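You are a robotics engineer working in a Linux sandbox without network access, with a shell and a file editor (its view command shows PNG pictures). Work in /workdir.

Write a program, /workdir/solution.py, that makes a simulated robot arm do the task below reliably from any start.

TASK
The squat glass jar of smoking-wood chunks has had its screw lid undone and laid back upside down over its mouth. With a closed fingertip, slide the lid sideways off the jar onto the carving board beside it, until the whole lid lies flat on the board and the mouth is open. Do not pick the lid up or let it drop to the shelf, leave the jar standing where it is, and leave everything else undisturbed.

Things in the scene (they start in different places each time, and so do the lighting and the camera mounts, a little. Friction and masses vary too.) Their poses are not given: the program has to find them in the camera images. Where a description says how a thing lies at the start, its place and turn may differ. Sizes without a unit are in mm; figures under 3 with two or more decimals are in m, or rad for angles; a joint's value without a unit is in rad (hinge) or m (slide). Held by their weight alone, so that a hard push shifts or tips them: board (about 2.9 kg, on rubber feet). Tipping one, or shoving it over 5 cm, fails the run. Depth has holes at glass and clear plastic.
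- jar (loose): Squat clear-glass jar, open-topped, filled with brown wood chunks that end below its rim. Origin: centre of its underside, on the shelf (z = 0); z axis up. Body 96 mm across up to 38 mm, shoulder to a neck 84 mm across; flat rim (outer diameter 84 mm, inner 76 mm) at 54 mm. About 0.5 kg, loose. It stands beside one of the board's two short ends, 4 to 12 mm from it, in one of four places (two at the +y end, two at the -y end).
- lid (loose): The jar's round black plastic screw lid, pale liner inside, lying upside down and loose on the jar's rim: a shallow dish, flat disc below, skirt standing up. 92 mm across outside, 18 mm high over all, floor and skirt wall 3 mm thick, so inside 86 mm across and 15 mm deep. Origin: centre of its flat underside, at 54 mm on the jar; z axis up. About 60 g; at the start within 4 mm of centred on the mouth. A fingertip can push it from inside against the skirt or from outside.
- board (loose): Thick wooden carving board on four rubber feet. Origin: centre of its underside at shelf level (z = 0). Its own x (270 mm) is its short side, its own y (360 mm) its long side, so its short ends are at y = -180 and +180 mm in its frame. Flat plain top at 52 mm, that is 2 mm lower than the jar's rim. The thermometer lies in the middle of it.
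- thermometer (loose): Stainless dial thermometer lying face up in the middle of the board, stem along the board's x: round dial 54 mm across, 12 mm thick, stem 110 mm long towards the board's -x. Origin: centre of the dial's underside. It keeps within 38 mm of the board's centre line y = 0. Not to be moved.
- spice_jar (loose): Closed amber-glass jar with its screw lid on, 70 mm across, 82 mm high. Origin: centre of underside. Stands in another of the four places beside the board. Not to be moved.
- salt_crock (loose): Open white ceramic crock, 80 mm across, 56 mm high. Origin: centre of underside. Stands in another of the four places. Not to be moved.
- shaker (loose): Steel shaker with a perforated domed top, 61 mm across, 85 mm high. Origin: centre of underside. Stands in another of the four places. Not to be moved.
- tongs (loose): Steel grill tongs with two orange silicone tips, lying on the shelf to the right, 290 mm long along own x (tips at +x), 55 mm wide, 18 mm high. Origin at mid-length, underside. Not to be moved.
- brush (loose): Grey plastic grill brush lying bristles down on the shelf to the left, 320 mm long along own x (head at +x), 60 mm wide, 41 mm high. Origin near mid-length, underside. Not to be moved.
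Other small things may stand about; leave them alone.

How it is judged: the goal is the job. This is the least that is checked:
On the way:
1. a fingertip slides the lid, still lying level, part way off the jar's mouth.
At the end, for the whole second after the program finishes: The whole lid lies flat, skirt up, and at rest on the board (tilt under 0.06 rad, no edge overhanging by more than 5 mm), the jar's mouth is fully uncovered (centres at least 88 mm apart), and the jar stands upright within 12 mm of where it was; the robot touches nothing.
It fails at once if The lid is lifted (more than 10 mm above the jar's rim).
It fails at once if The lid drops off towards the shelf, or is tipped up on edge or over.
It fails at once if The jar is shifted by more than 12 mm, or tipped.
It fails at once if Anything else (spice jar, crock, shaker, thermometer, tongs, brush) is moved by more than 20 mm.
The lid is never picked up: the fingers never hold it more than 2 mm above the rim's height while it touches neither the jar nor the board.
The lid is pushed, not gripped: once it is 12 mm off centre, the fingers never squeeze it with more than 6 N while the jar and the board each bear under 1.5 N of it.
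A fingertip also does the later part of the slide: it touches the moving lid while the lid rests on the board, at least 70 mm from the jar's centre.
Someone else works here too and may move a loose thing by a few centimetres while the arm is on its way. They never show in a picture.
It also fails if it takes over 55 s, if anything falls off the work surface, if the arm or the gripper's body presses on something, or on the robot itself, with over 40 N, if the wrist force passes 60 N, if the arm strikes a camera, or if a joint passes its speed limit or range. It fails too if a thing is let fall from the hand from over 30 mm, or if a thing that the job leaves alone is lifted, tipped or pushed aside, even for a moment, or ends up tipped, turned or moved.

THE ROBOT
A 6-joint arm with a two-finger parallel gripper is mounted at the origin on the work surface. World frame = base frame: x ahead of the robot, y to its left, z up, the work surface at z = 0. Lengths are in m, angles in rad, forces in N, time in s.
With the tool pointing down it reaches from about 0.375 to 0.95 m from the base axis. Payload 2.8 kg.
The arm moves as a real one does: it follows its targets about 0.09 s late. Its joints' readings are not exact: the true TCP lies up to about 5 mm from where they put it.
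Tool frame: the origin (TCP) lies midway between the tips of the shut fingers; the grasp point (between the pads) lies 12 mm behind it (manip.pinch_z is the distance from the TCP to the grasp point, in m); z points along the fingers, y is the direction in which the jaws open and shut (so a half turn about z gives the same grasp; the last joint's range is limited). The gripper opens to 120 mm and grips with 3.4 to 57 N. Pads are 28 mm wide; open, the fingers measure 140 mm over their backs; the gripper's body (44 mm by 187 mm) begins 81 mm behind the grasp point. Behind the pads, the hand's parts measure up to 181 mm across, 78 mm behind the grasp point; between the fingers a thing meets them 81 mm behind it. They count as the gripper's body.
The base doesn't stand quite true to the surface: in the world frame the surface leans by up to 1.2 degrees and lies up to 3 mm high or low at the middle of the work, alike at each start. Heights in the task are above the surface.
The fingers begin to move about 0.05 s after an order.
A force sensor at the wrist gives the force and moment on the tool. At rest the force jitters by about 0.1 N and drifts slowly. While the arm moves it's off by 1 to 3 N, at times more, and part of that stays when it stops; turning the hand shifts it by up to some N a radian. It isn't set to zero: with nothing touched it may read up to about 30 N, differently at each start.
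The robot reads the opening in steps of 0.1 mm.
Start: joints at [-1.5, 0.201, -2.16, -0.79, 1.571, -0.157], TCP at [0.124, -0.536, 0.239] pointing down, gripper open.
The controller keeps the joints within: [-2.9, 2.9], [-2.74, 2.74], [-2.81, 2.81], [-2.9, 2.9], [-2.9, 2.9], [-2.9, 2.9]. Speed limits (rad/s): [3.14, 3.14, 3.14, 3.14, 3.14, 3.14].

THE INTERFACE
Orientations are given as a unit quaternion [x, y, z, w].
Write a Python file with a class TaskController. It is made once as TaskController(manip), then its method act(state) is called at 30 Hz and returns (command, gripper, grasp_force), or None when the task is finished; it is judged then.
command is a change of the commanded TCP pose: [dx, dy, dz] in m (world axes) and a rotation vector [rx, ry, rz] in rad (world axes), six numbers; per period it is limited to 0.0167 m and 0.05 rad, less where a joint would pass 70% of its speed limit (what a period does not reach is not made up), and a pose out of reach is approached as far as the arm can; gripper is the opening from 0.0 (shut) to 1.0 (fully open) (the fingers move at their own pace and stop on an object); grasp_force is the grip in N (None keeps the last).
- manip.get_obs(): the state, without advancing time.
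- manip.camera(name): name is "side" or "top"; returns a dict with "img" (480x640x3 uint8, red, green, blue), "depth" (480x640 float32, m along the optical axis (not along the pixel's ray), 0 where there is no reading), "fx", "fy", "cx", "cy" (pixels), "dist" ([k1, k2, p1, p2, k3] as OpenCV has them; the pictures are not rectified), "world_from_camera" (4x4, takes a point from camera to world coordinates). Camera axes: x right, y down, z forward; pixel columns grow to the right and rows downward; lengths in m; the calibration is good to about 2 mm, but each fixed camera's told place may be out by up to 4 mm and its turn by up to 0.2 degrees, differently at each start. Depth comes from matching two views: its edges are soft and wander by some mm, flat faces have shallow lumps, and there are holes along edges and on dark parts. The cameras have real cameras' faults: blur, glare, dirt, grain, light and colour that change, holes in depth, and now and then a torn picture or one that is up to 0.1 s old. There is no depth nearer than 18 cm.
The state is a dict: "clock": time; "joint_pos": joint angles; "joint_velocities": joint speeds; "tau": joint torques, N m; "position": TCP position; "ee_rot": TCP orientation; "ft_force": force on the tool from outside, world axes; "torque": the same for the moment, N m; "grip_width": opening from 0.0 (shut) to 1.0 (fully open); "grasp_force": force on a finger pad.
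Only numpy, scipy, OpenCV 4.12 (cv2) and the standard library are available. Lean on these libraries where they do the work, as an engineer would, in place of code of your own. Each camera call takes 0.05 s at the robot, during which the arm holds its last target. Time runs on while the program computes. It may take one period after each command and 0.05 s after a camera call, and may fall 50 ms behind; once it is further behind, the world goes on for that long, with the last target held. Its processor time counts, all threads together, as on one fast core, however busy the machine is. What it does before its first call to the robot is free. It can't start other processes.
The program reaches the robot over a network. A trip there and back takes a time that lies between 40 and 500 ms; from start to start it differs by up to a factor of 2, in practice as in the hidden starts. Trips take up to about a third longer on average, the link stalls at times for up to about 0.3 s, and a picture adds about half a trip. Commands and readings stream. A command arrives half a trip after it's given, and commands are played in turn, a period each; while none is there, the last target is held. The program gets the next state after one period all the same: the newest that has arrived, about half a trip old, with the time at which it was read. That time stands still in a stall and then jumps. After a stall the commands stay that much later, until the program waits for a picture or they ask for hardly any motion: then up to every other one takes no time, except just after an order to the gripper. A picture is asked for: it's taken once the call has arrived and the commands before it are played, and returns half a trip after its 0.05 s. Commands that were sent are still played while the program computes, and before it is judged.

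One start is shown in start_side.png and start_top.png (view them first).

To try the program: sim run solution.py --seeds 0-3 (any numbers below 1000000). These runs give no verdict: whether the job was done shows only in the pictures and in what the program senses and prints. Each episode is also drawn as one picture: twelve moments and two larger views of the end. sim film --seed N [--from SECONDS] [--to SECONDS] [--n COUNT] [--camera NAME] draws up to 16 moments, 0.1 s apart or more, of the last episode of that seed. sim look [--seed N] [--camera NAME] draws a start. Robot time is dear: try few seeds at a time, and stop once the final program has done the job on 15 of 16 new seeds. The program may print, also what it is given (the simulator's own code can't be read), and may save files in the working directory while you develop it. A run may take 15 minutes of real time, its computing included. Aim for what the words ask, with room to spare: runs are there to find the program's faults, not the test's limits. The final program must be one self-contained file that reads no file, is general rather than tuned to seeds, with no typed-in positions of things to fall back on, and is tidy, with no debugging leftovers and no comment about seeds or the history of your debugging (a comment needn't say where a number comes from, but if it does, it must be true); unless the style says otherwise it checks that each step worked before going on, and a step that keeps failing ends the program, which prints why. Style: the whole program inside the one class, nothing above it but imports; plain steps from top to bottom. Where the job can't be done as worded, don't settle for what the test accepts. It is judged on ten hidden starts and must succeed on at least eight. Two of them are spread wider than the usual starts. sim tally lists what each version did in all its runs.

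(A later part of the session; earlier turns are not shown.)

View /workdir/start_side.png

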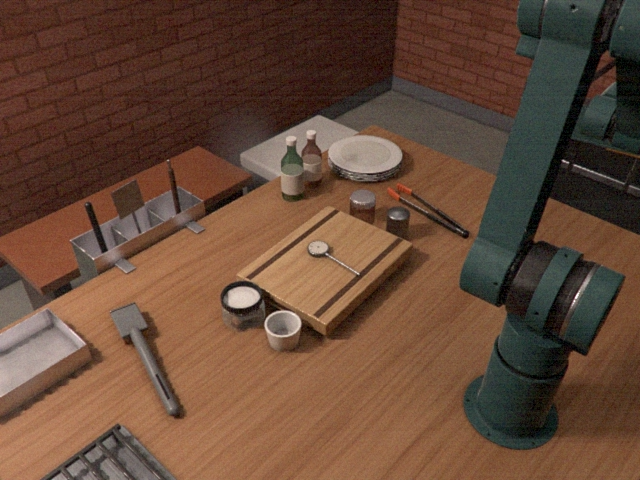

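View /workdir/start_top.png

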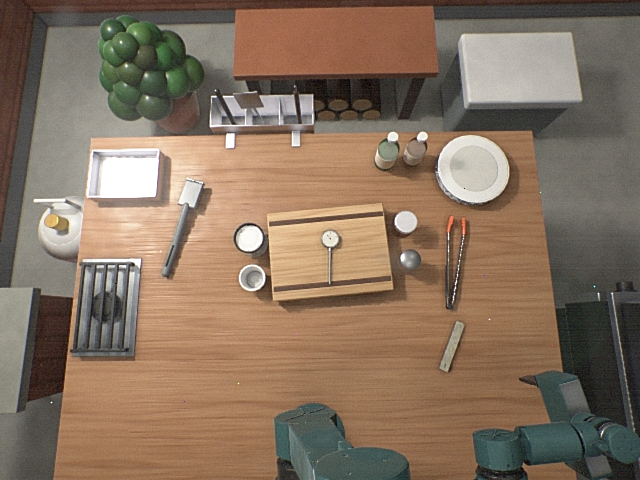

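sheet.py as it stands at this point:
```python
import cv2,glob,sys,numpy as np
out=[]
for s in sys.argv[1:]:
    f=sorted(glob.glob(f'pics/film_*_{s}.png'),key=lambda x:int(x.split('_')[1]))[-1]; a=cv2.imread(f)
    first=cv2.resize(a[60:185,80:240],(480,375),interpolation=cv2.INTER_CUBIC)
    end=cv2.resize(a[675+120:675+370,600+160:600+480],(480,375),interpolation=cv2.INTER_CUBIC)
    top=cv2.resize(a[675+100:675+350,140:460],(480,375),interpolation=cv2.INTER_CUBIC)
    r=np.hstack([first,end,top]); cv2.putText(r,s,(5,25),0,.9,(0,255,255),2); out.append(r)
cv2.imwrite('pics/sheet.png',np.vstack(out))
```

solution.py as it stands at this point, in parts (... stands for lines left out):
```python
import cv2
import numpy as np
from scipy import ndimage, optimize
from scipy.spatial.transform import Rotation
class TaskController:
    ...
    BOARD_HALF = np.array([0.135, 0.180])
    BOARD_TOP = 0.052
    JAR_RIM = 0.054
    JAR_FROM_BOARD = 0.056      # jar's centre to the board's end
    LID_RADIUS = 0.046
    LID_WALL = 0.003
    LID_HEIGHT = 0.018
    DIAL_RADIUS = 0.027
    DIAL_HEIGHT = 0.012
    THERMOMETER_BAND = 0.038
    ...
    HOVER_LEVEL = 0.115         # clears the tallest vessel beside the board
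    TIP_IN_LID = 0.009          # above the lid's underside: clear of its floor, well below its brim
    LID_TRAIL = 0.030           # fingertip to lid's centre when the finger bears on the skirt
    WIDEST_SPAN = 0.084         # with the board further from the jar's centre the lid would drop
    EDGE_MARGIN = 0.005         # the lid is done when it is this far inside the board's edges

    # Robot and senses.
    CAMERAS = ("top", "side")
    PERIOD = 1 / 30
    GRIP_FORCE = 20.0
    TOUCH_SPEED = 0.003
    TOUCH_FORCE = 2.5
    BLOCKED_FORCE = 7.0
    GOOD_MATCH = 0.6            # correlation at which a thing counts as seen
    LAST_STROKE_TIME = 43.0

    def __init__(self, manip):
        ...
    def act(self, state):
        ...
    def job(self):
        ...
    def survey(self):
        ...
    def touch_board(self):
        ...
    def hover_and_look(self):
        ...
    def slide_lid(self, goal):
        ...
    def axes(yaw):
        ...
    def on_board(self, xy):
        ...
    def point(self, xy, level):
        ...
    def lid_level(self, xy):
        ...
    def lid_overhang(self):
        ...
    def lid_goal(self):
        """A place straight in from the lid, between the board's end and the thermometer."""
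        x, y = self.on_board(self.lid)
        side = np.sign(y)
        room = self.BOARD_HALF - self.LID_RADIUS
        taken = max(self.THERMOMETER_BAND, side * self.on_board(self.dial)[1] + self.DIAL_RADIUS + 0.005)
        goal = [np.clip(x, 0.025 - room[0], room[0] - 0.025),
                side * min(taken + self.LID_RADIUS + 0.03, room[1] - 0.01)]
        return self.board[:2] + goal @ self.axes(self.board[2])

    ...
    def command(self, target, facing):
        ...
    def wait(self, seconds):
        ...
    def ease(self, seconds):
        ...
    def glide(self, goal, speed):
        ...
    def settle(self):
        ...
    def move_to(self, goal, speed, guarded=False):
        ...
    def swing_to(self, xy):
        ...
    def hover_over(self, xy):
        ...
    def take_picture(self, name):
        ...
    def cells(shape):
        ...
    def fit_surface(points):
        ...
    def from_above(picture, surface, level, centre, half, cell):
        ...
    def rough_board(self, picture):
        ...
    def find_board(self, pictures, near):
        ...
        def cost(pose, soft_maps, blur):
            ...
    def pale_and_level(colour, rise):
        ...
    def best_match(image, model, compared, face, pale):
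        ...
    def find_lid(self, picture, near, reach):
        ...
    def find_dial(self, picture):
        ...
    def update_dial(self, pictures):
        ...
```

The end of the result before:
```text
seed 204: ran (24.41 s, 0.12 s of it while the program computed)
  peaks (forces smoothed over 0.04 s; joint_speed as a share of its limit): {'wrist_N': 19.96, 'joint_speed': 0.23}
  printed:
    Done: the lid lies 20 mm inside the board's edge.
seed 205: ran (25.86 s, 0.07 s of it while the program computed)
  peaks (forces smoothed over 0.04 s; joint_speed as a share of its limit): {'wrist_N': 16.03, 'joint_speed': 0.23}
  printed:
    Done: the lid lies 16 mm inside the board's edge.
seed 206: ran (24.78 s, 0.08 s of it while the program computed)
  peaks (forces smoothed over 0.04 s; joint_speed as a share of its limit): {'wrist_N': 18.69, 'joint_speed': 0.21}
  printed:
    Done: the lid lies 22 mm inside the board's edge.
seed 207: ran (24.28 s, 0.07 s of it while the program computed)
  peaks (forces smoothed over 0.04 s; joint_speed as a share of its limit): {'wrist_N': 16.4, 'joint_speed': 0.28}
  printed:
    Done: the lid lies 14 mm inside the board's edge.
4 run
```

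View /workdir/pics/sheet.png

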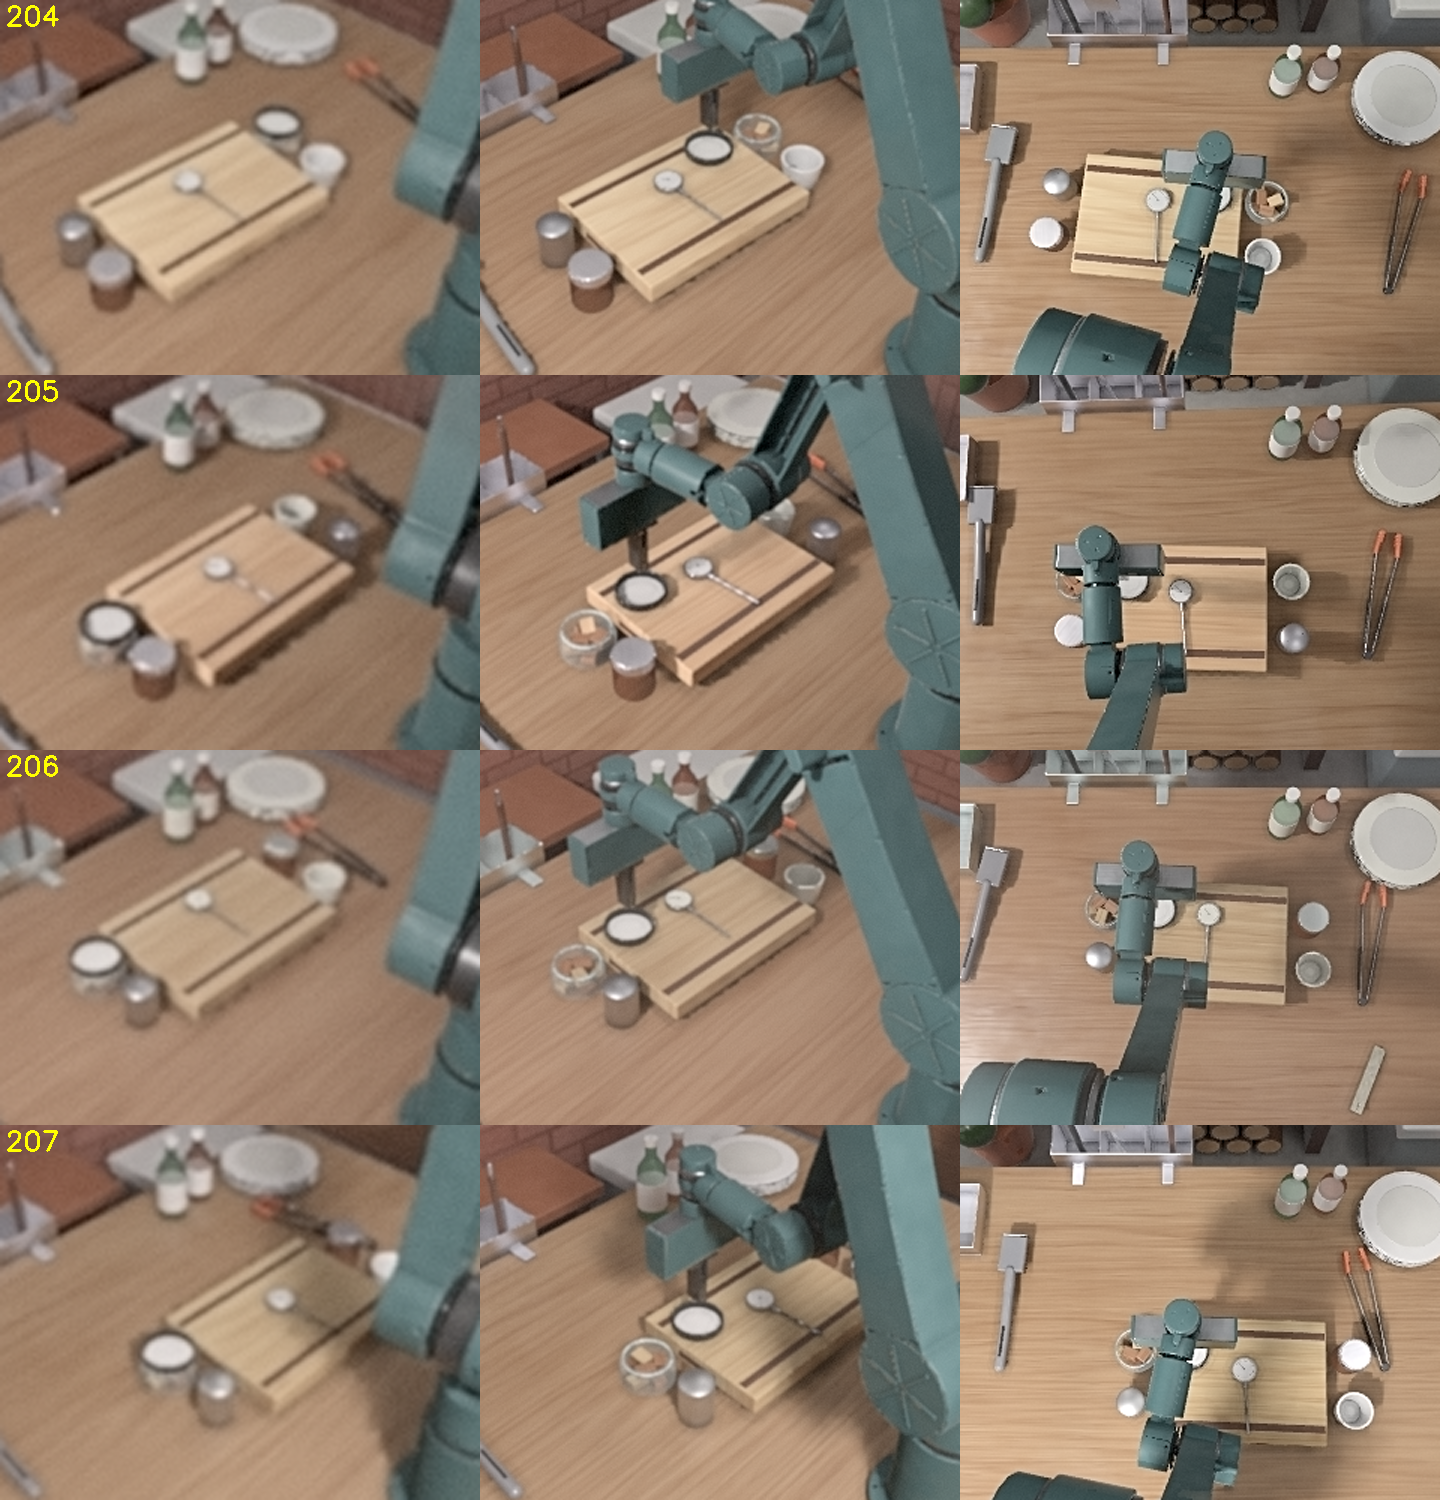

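```bash
cd /workdir; for s in $(seq 300 329); do sim look --seed $s --camera side; done > looks.txt 2>&1; head -3 looks.txt; python3 - <<'E'
import re,cv2,numpy as np
fs=re.findall(r'/workdir\S+png',open('/workdir/looks.txt').read())
ims=[]
for i,f in enumerate(fs):
    a=cv2.imread(f)[140:380,190:510].copy(); cv2.putText(a,str(300+i),(5,20),0,.7,(0,255,255),2); ims.append(a)
print(len(ims))
cv2.imwrite('/workdir/pics/looks.png',np.vstack([np.hstack(ims[i:i+6]) for i in range(0,30,6)]))
E
```

View /workdir/pics/looks.png

```text
picture: /workdir/pics/look_1.png
picture: /workdir/pics/look_2.png
picture: /workdir/pics/look_3.png
30
```

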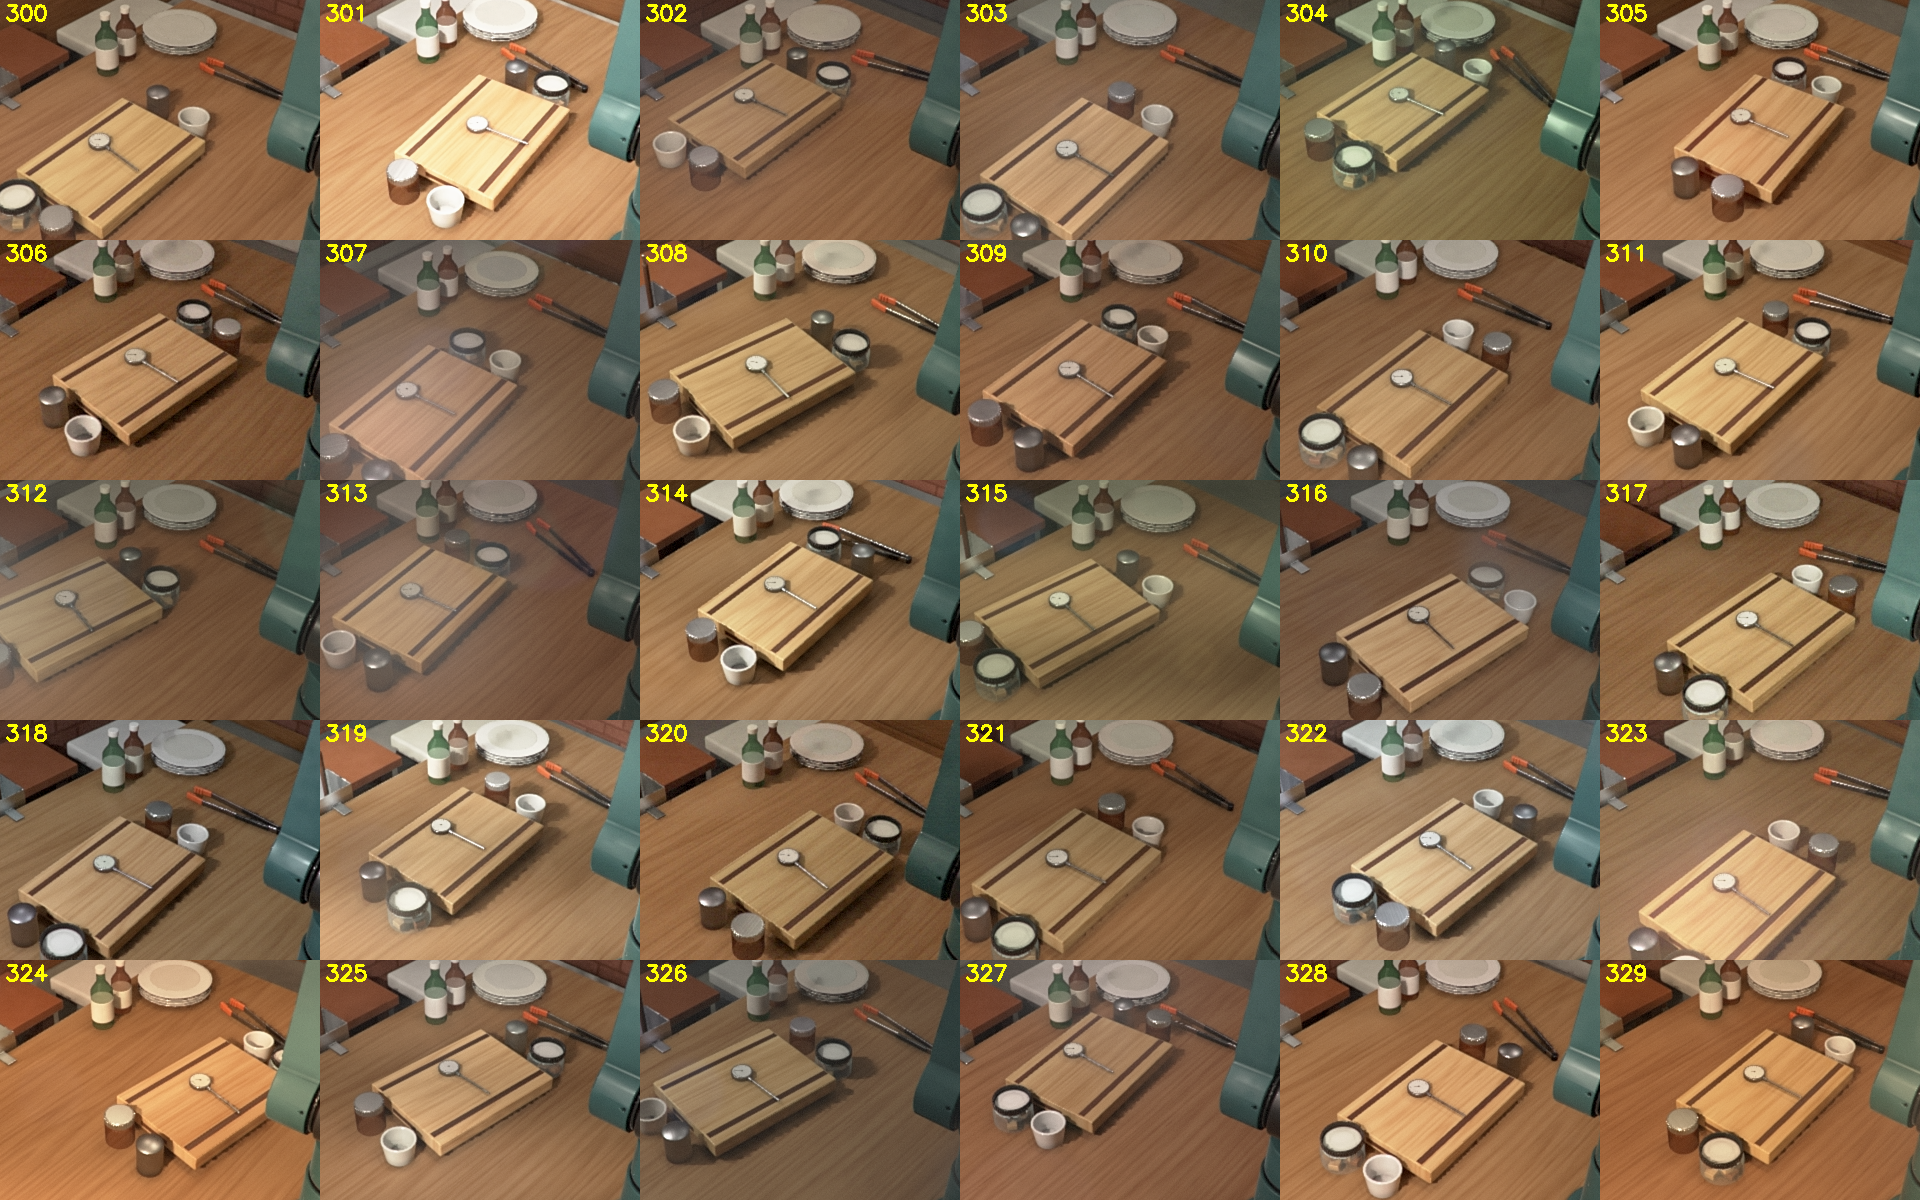

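```bash
cd /workdir; cat solution.py wrap.txt > dbg.py; sim run dbg.py --seeds 324,320,316,313 | grep -v drawn; python3 sheet.py 324 320 316 313
```

View /workdir/pics/sheet.png

```text
seed 324: ran (32.12 s, 0.17 s of it while the program computed)
  peaks (forces smoothed over 0.04 s; joint_speed as a share of its limit): {'wrist_N': 14.19, 'joint_speed': 0.33}
  printed:
         board 1 [ 404.8 -154.2 -137.7] 1.02
      t=0.0 lid top [306.7 -50.9] 0.0 local [-111.4   88.8]
      t=0.0 lid top [ 316.9 -376. ] 0.9 local [ -56.6 -231.7]
      t=0.0 lid side [462.7 -14.9] 0.3 local [ 38.2 145.9]
      t=0.0 lid side [ 241.9 -518.5] 0.0 local [-111.4 -383.2]
      t=0.0 lid top [ 316.9 -376. ] 0.9 local [ -56.6 -231.7]
      t=0.0 lid side [ 291.4 -401.5] -0.0 local [ -78.4 -260.5]
         board 1 [ 405.4 -154.  -140.7] 0.99
      t=0.0 lid top [308.  -50.9] 0.0 local [-110.9   88.5]
      t=0.0 lid top [ 316.7 -375.7] 0.9 local [ -56.6 -231.9]
      t=0.0 lid side [462.5 -14.9] 0.3 local [ 37.  145.8]
      t=0.0 lid side [ 241.7 -518.2] 0.0 local [-110.9 -383.5]
      t=0.0 lid top [ 316.7 -375.7] 0.9 local [ -56.6 -231.9]
      t=0.0 lid side [ 291.2 -401.2] -0.0 local [ -78.3 -260.7]
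         board 1 [ 404.9 -154.3 -141.7] 1.01
      t=0.0 lid top [307.7 -51.1] 0.0 local [-110.8   88.4]
      t=0.0 lid top [ 317.6 -375.9] 0.9 local [ -55.2 -231.7]
      t=0.0 lid side [462.2 -15.1] 0.3 local [ 37.1 145.8]
      t=0.0 lid side [ 241.1 -518.4] 0.0 local [-110.8 -383.6]
      t=0.0 lid top [ 317.6 -375.9] 0.9 local [ -55.2 -231.7]
      t=0.0 lid side [ 292.1 -401.4] -0.0 local [ -76.8 -260.6]
         board 1 [ 388.  -141.9 -146.7] 0.58
         dial top [32.2  0.6] 0.89
         dial side [19.5  4.8] 0.9
         dial top [32.2  0.6] 0.89
         dial side [19.5  4.8] 0.9
         board 2 [ 404.9 -155.6 -138.5] 0.73
      t=14.9 lid top [ 197.6 -495.9] -0.0 local [-157.  -367.5]
      t=14.9 lid side [ 197.6 -495.9] -0.0 local [-157.  -367.5]
         dial top [32.2  0.6] 0.89
         dial side [19.5  4.8] 0.9
         board 2 [ 404.9 -153.9 -137.9] 0.76
      t=16.9 lid top [ 319.1 -344.4] 0.03 local [ -58.1 -200.4]
      t=16.9 lid side [ 197.6 -495.9] 0.0 local [-157.  -367.5]
         dial top [32.2  0.6] 0.89
         dial side [19.5  4.8] 0.9
         board 2 [ 404.4 -154.4 -142.8] 0.84
      t=18.7 lid top [ 317.6 -375.9] 0.9 local [ -55.2 -231.7]
      t=18.7 lid side [ 197.6 -495.9] 0.0 local [-157.  -367.5]
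      stroke to [ -55.2 -114. ] touch -5.2 surface [12.   9.9 -3.3]
      unhindered True maxF [4.6 2.9 1.9]
         dial top [32.2  0.6] 0.88
         dial side [19.5  4.8] 0.9
         board 2 [ 404.2 -153.5 -131. ] 0.68
      t=30.3 lid top [ 214.2 -379.3] -0.0 local [-157.  -249.7]
      t=30.3 lid side [ 329.7 -253.3] 0.85 local [ -60.5 -108.7]
    Done: the lid lies 25 mm inside the board's edge.
      file 29147
seed 320: ran (24.06 s, 0.07 s of it while the program computed)
  peaks (forces smoothed over 0.04 s; joint_speed as a share of its limit): {'wrist_N': 22.46, 'joint_speed': 0.34}
  printed:
         board 1 [454.9 -39.2  15.7] 1.04
      t=0.0 lid top [320.7  66.3] -0.0 local [-132.5  107.6]
      t=0.0 lid top [ 400.1 -275.2] 0.89 local [ -58.5 -235.1]
      t=0.0 lid side [503.7 118.8] 0.35 local [ 51.3 157.2]
      t=0.0 lid side [ 400.1 -275.2] 0.86 local [ -58.5 -235.1]
      t=0.0 lid top [ 400.1 -275.2] 0.89 local [ -58.5 -235.1]
      t=0.0 lid side [ 401.6 -275.2] 0.87 local [ -57.  -235.1]
         board 1 [449.9 -33.2  17.7] 0.78
         dial top [44.1  7.3] 0.94
         dial side [46.1  7.3] 0.9
         dial top [44.1  7.3] 0.94
         dial side [46.1  7.3] 0.9
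         board 2 [455.4 -39.7  14.1] 0.85
      t=13.6 lid top [ 280.9 -395.2] 0.0 local [-180.4 -353.2]
      t=13.6 lid side [ 400.9 -275.2] 0.85 local [ -58.5 -235.1]
      stroke to [ -58.5 -114. ] touch -3.7 surface [12.   8.3 -5.1]
      unhindered True maxF [2.1 1.4 1.3]
         dial top [44.1  7.3] 0.93
         dial side [46.1  7.3] 0.89
         board 2 [455.1 -39.4  14.2] 0.86
      t=22.2 lid top [ 279.  -274.1] 0.0 local [-180.4 -232.1]
      t=22.2 lid side [ 397.5 -158.6] 0.84 local [ -60.1 -118.5]
    Done: the lid lies 16 mm inside the board's edge.
      file 31676
seed 316: ran (24.18 s, 0.27 s of it while the program computed)
  peaks (forces smoothed over 0.04 s; joint_speed as a share of its limit): {'wrist_N': 20.02, 'joint_speed': 0.24}
  printed:
         board 1 [459.2   9.5 -91.4] 0.99
      t=0.0 lid top [350.3 114. ] -0.0 local [-118.    94.1]
      t=0.0 lid top [ 499.2 -230. ] 0.91 local [  61.7 -234.9]
      t=0.0 lid side [350.3 114. ] 0.0 local [-118.    94.1]
      t=0.0 lid side [ 503.7 -228.5] 0.9 local [  66. -233.]
      t=0.0 lid top [ 499.2 -230. ] 0.91 local [  61.7 -234.9]
      t=0.0 lid side [ 503.7 -228.5] 0.89 local [  66. -233.]
         board 1 [453.4  14.  -78.4] 0.76
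         dial top [54.5 -3. ] 0.87
         dial side [54.7 -5. ] 0.85
         dial top [54.5 -3. ] 0.85
         dial side [54.7 -5. ] 0.85
         board 2 [461.7   9.3 -95. ] 0.73
      t=13.6 lid top [ 381.4 -349.3] 0.0 local [ -46.9 -365.3]
      t=13.6 lid side [ 501.4 -230.8] 0.89 local [  61.8 -236.4]
      stroke to [  61.8 -114. ] touch -3.7 surface [12.7  9.3 -5.9]
      unhindered True maxF [1.3 1.1 2.1]
         dial top [54.3 -1. ] 0.85
         dial side [54.7 -5. ] 0.84
         board 2 [461.9  10.  -96.2] 0.73
      t=22.3 lid top [514.1  11.1] 0.12 local [52.3  5.6]
      t=22.3 lid side [ 515.6 -110.4] 0.88 local [  64.9 -115.2]
    Done: the lid lies 19 mm inside the board's edge.
      file 30491
seed 313: ran (23.38 s, 0.11 s of it while the program computed)
  peaks (forces smoothed over 0.04 s; joint_speed as a share of its limit): {'wrist_N': 19.91, 'joint_speed': 0.22}
  printed:
         board 1 [616.    8.4 126.1] 1.02
      t=0.0 lid top [455.8 112. ] 0.0 local [-145.9  122.9]
      t=0.0 lid top [ 593.1 -228.7] 0.89 local [ -52.5 -232.4]
      t=0.0 lid side [455.8 112. ] 0.0 local [-145.9  122.9]
      t=0.0 lid side [ 597.6 -234.7] 0.9 local [ -48.8 -238.9]
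      t=0.0 lid top [ 593.1 -228.7] 0.91 local [ -52.5 -232.4]
      t=0.0 lid side [ 597.6 -234.7] 0.9 local [ -48.8 -238.9]
         board 1 [612.9  13.9 120.6] 0.73
         dial top [35.   5.6] 0.89
         dial side [33.   5.9] 0.9
         dial top [35.   5.6] 0.88
         dial side [33.   5.9] 0.9
         board 2 [617.8   6.1 127.9] 0.74
      t=13.1 lid top [ 475.4 -351.7] -0.0 local [-186.6 -336.3]
      t=13.1 lid side [ 595.4 -231.7] 0.9 local [ -52.5 -232.4]
      stroke to [ -52.5 -114. ] touch -1.4 surface [ 17.6  11.  -10.9]
      unhindered True maxF [0.8 1.6 2.5]
         dial top [35.   5.6] 0.84
         dial side [33.3  7.9] 0.89
         board 2 [616.6   4.3 114.7] 0.73
      t=21.5 lid top [673.5   5.7] 0.31 local [54.9 -6.6]
      t=21.5 lid side [ 585.  -114.3] 0.9 local [ -48.  -114.6]
    Done: the lid lies 19 mm inside the board's edge.
      file 29770
4 run
```

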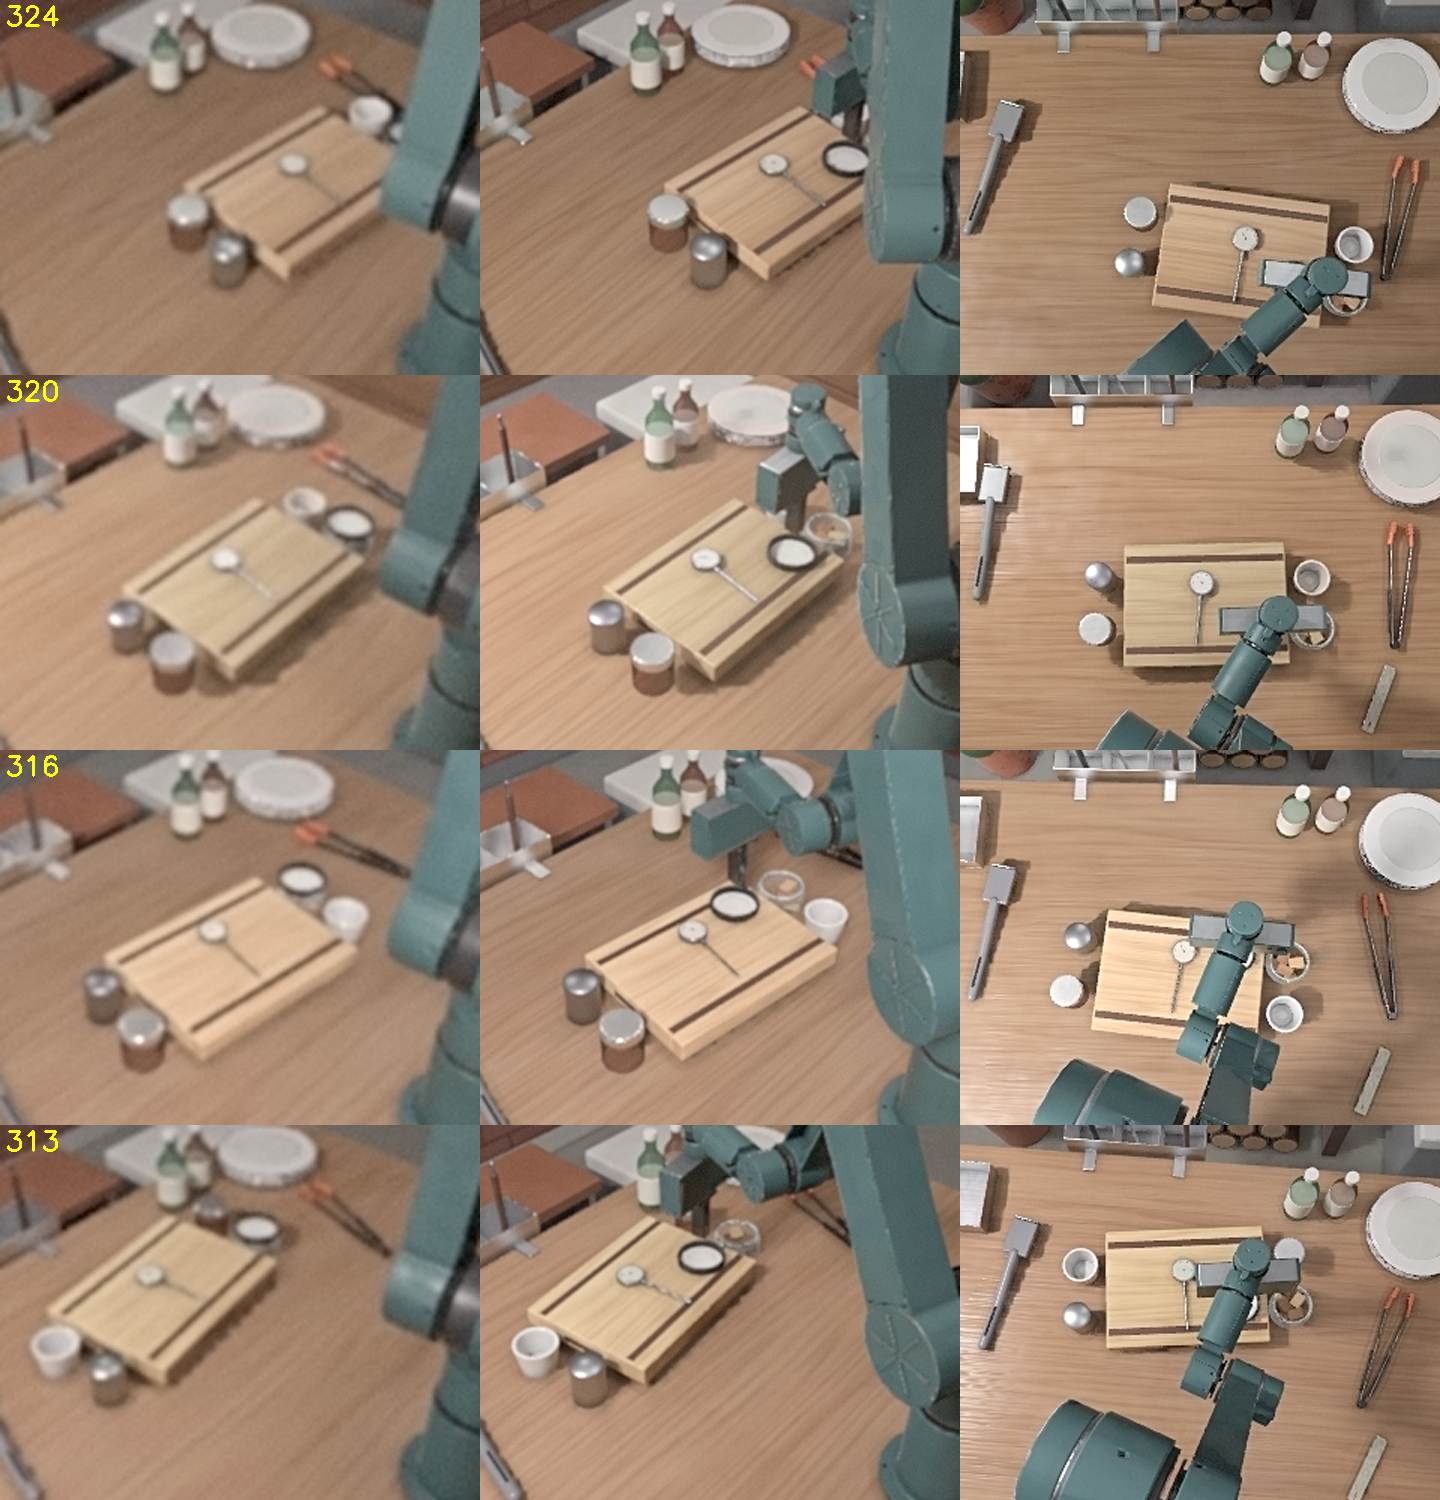

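```bash
cd /workdir; cat > kin.py <<'E'
import pickle,glob,numpy as np
from scipy.optimize import fsolve
np.set_printoptions(precision=3,suppress=True,linewidth=180)
Q=[];P=[]
for f in glob.glob('data/r_*.pkl'):
    for t,s in pickle.load(open(f,'rb'))[0]: Q.append(s['joint_pos']);P.append(s['position'])
Q=np.array(Q);P=np.array(P); r=np.hypot(P[:,0],P[:,1])
print('min r',r.min(),Q[r.argmin()],P[r.argmin()],'ranges',Q.min(0),Q.max(0))
u=P[:,0]*np.cos(Q[:,0])+P[:,1]*np.sin(Q[:,0]); v=-P[:,0]*np.sin(Q[:,0])+P[:,1]*np.cos(Q[:,0]); print('offset',v.mean(),v.std())
for sg in(1,-1):
    B=lambda a,b:np.stack([np.cos(a),np.sin(a),np.cos(a+sg*b),np.sin(a+sg*b),np.ones_like(a)],-1)
    A=B(Q[:,1],Q[:,2]); c=np.linalg.lstsq(A,np.c_[u,P[:,2]],rcond=None)[0]; e=(A@c-np.c_[u,P[:,2]]).std(0); print(sg,e,c.T)
    if e.max()<.003:
        for z in(.05,.115,.237):
            for R in(.42,.39,.375,.36,.345,.33,.31):
                q=fsolve(lambda q:B(np.array(q[0]),np.array(q[1]))@c-[np.sqrt(R*R-v.mean()**2),z],[.2,-2.4]); print(z,R,q)
log=pickle.load(open('data/r_29147.pkl','rb'))[0]
f0=[s for t,s in log if s['clock']>18.7][0]['ft_force']
for t,s in log[::6]:
    if 18.7<s['clock']<30: print(round(s['clock'],1),s['position'],(s['ft_force']-f0).round(1))
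E
python3 kin.py
```

```text
min r 0.4096347441823164 [-0.816  0.67  -2.638 -1.741  1.574 -0.677] [ 0.338 -0.232  0.055] ranges [-1.503 -0.091 -2.638 -1.742  1.569 -1.419] [ 0.113  0.83  -1.735 -0.655  1.579  0.117]
offset 0.0864618738570964 0.00030346614316295644
1 [0.004 0.012] [[ 0.362 -0.149  0.354 -0.007  0.346]
 [ 0.499 -0.261  0.116 -0.033 -0.192]]
-1 [0.001 0.001] [[ 0.003  0.421 -0.001  0.369  0.197]
 [ 0.422  0.001  0.368  0.     0.087]]
0.05 0.42 [ 0.688 -2.607]
0.05 0.39 [ 0.719 -2.688]
0.05 0.375 [ 0.744 -2.729]
0.05 0.36 [ 0.779 -2.769]
0.05 0.345 [ 0.824 -2.81 ]
0.05 0.33 [ 0.885 -2.851]
0.05 0.31 [ 1.001 -2.906]
0.115 0.42 [ 0.381 -2.614]
0.115 0.39 [ 0.364 -2.697]
0.115 0.375 [ 0.358 -2.738]
0.115 0.36 [ 0.355 -2.78 ]
0.115 0.345 [ 0.357 -2.822]
0.115 0.33 [ 0.364 -2.864]
0.115 0.31 [ 0.39  -2.923]
0.237 0.42 [-0.096 -2.492]
0.237 0.39 [-0.183 -2.558]
0.237 0.375 [-0.231 -2.59 ]
0.237 0.36 [-0.282 -2.62 ]
0.237 0.345 [-0.338 -2.648]
0.237 0.33 [-0.398 -2.675]
0.237 0.31 [-0.486 -2.708]
19.2 [ 0.124 -0.536  0.239] [-0.  -0.1  0.1]
19.4 [ 0.124 -0.536  0.239] [ 0.1 -0.2 -0. ]
19.6 [ 0.127 -0.535  0.239] [-1.8 -0.6 -0.5]
19.8 [ 0.164 -0.515  0.236] [ 0.5 -0.3  0.2]
20.0 [ 0.208 -0.486  0.237] [-1.   1.  -0.5]
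20.2 [ 0.263 -0.44   0.237] [ 1.  -0.5 -0.2]
20.4 [ 0.303 -0.396  0.237] [ 1.2  1.7 -1.2]
20.6 [ 0.318 -0.378  0.238] [ 0.5  0.5 -0.6]
20.8 [ 0.317 -0.378  0.238] [ 0.  -0.  -0.3]
21.0 [ 0.317 -0.378  0.238] [-0.3 -0.3 -0.1]
21.2 [ 0.319 -0.379  0.235] [ 0.2 -0.9  1.8]
21.4 [ 0.318 -0.378  0.206] [-0.9  0.1  0.9]
21.6 [ 0.318 -0.378  0.173] [0.2 1.  0.6]
21.8 [ 0.318 -0.378  0.139] [ 0.1  0.3 -0.2]
22.0 [ 0.318 -0.378  0.115] [ 0.1  0.3 -0.3]
22.2 [ 0.318 -0.378  0.109] [ 0.4 -0.1 -0.3]
22.4 [ 0.318 -0.378  0.109] [ 0.1  0.1 -0.4]
22.6 [ 0.318 -0.378  0.107] [-0.1  0.6  0.1]
22.8 [ 0.318 -0.377  0.102] [ 0.2  0.2 -0.6]
23.0 [ 0.318 -0.377  0.092] [ 0.6  0.1 -0. ]
23.2 [ 0.317 -0.377  0.08 ] [0.6 0.6 0.1]
23.4 [ 0.317 -0.376  0.069] [-0.1 -0.5 -0.6]
23.6 [ 0.316 -0.375  0.059] [ 0.8  0.  -0.2]
23.8 [ 0.317 -0.376  0.055] [ 0.1 -0.3 -0.3]
24.0 [ 0.317 -0.377  0.055] [-0.   0.3 -0.1]
24.2 [ 0.317 -0.377  0.056] [-0.   0.5  0.1]
24.4 [ 0.318 -0.377  0.056] [ 0.1  0.2 -0.4]
24.6 [ 0.319 -0.374  0.056] [ 0.2 -0.2 -0.4]
24.8 [ 0.319 -0.367  0.055] [ 0.1  0.5 -0.3]
25.0 [ 0.32  -0.361  0.055] [ 0.3  0.1 -0.6]
25.2 [ 0.321 -0.353  0.054] [-0.2 -0.3 -0. ]
25.4 [ 0.322 -0.345  0.055] [-0.4 -0.3  0.7]
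25.6 [ 0.323 -0.336  0.055] [ 0.2 -1.3 -0.1]
25.8 [ 0.325 -0.326  0.056] [-0.1 -0.  -0.2]
26.0 [ 0.326 -0.316  0.056] [ 0.5 -0.2  0. ]
26.0 [ 0.327 -0.316  0.056] [ 0.6 -0.1 -0.2]
26.4 [ 0.328 -0.307  0.056] [-0.3 -0.3 -0.2]
26.6 [ 0.329 -0.299  0.057] [ 0.5  0.2 -0.2]
26.7 [ 0.33  -0.293  0.057] [ 0.3 -0.4 -0.6]
27.0 [ 0.332 -0.277  0.056] [-0.7  0.4  0.9]
27.2 [ 0.333 -0.268  0.056] [ 0.4 -0.3  0.7]
27.4 [ 0.335 -0.259  0.055] [ 0.4  0.1 -0.2]
27.6 [ 0.336 -0.251  0.055] [ 0.  -0.   0.4]
27.8 [ 0.337 -0.244  0.055] [ 0.1 -0.7  0.2]
28.0 [ 0.337 -0.239  0.055] [-0.4 -0.2 -0.1]
28.2 [ 0.338 -0.234  0.055] [-0.2 -0.4  0.3]
28.4 [ 0.338 -0.232  0.055] [-0.5 -0.3  0.1]
28.6 [ 0.339 -0.231  0.055] [-0.1 -0.1  0.2]
28.8 [ 0.339 -0.231  0.055] [ 0.  -0.   0.1]
29.0 [ 0.336 -0.239  0.054] [ 0.2 -0.2 -0. ]
29.2 [ 0.335 -0.249  0.054] [ 0.4 -0.4 -0.1]
29.4 [ 0.336 -0.251  0.063] [ 0.7 -1.  -0.8]
29.6 [ 0.338 -0.253  0.086] [-0.4 -0.7  0. ]
29.8 [ 0.338 -0.253  0.106] [-0.1  0.1  0.4]
30.0 [ 0.336 -0.253  0.11 ] [-0.3 -0.3 -0.5]
```

```bash
cd /workdir; python3 - <<'E'
s=open('solution.py').read()
def rep(a,b):
    global s
    assert s.count(a)==1,a
    s=s.replace(a,b)
rep('''        goal = [np.clip(x, 0.025 - room[0], room[0] - 0.025),
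                side * min(taken + self.LID_RADIUS + 0.03, room[1] - 0.01)]
        return self.board[:2] + goal @ self.axes(self.board[2])
''','''        across, along = self.axes(self.board[2])
        goal = (self.board[:2] + across * np.clip(x, 0.025 - room[0], room[0] - 0.025)
                + along * side * min(taken + self.LID_RADIUS + 0.03, room[1] - 0.01))

        # Close to the base, aim further across the board so that the stroke stays within reach.
        nearest = min(np.linalg.norm(goal), np.linalg.norm(goal - along * side * self.LID_TRAIL))
        return goal + across * max(0.0, self.NEAREST_REACH - nearest)
''')
rep('''    GRIP_FORCE = 20.0
''','''    NEAREST_REACH = 0.385
    GRIP_FORCE = 20.0
''')
open('solution.py','w').write(s)
E
cat solution.py wrap.txt > dbg.py; (cat dbg.py; echo "TaskController.NEAREST_REACH=0.46") > fc.py; sim run fc.py --seeds 320 | grep -E "seed|stroke|unhind|Done|Stop|peaks|expected|lid side" | tail -9; sim run solution.py --seeds 400-403 | grep -v drawn; python3 sheet.py 320 400 401 402 403
```

View /workdir/pics/sheet.png

```text
      t=0.0 lid side [ 401.6 -275.2] 0.87 local [ -57.  -235.1]
      t=13.8 lid side [ 400.9 -275.2] 0.85 local [ -58.5 -235.1]
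      stroke to [ -15.9 -114. ] touch -4.0 surface [12.   8.3 -5.1]
      unhindered True maxF [1.3 1.7 1.6]
      t=22.8 lid side [ 452.1 -157.9] 0.86 local [  -5.4 -118.7]
    The lid is 11 mm from where it was expected.
      t=23.9 lid side [ 452.1 -156.4] 0.86 local [  -5.4 -117.2]
    Done: the lid lies 17 mm inside the board's edge.
seed 320 drawn, picture: /workdir/pics/film_30_320.png
seed 400: ran (24.82 s, 0.2 s of it while the program computed)
  peaks (forces smoothed over 0.04 s; joint_speed as a share of its limit): {'wrist_N': 16.21, 'joint_speed': 0.27}
  printed:
    Done: the lid lies 23 mm inside the board's edge.
seed 401: ran (23.67 s, 0.15 s of it while the program computed)
  peaks (forces smoothed over 0.04 s; joint_speed as a share of its limit): {'wrist_N': 11.48, 'joint_speed': 0.21}
  printed:
    Done: the lid lies 21 mm inside the board's edge.
seed 402: ran (24.47 s, 0.12 s of it while the program computed)
  peaks (forces smoothed over 0.04 s; joint_speed as a share of its limit): {'wrist_N': 11.78, 'joint_speed': 0.22}
  printed:
    Done: the lid lies 15 mm inside the board's edge.
seed 403: ran (23.59 s, 0.15 s of it while the program computed)
  peaks (forces smoothed over 0.04 s; joint_speed as a share of its limit): {'wrist_N': 13.01, 'joint_speed': 0.23}
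  printed:
    Done: the lid lies 19 mm inside the board's edge.
4 run
```

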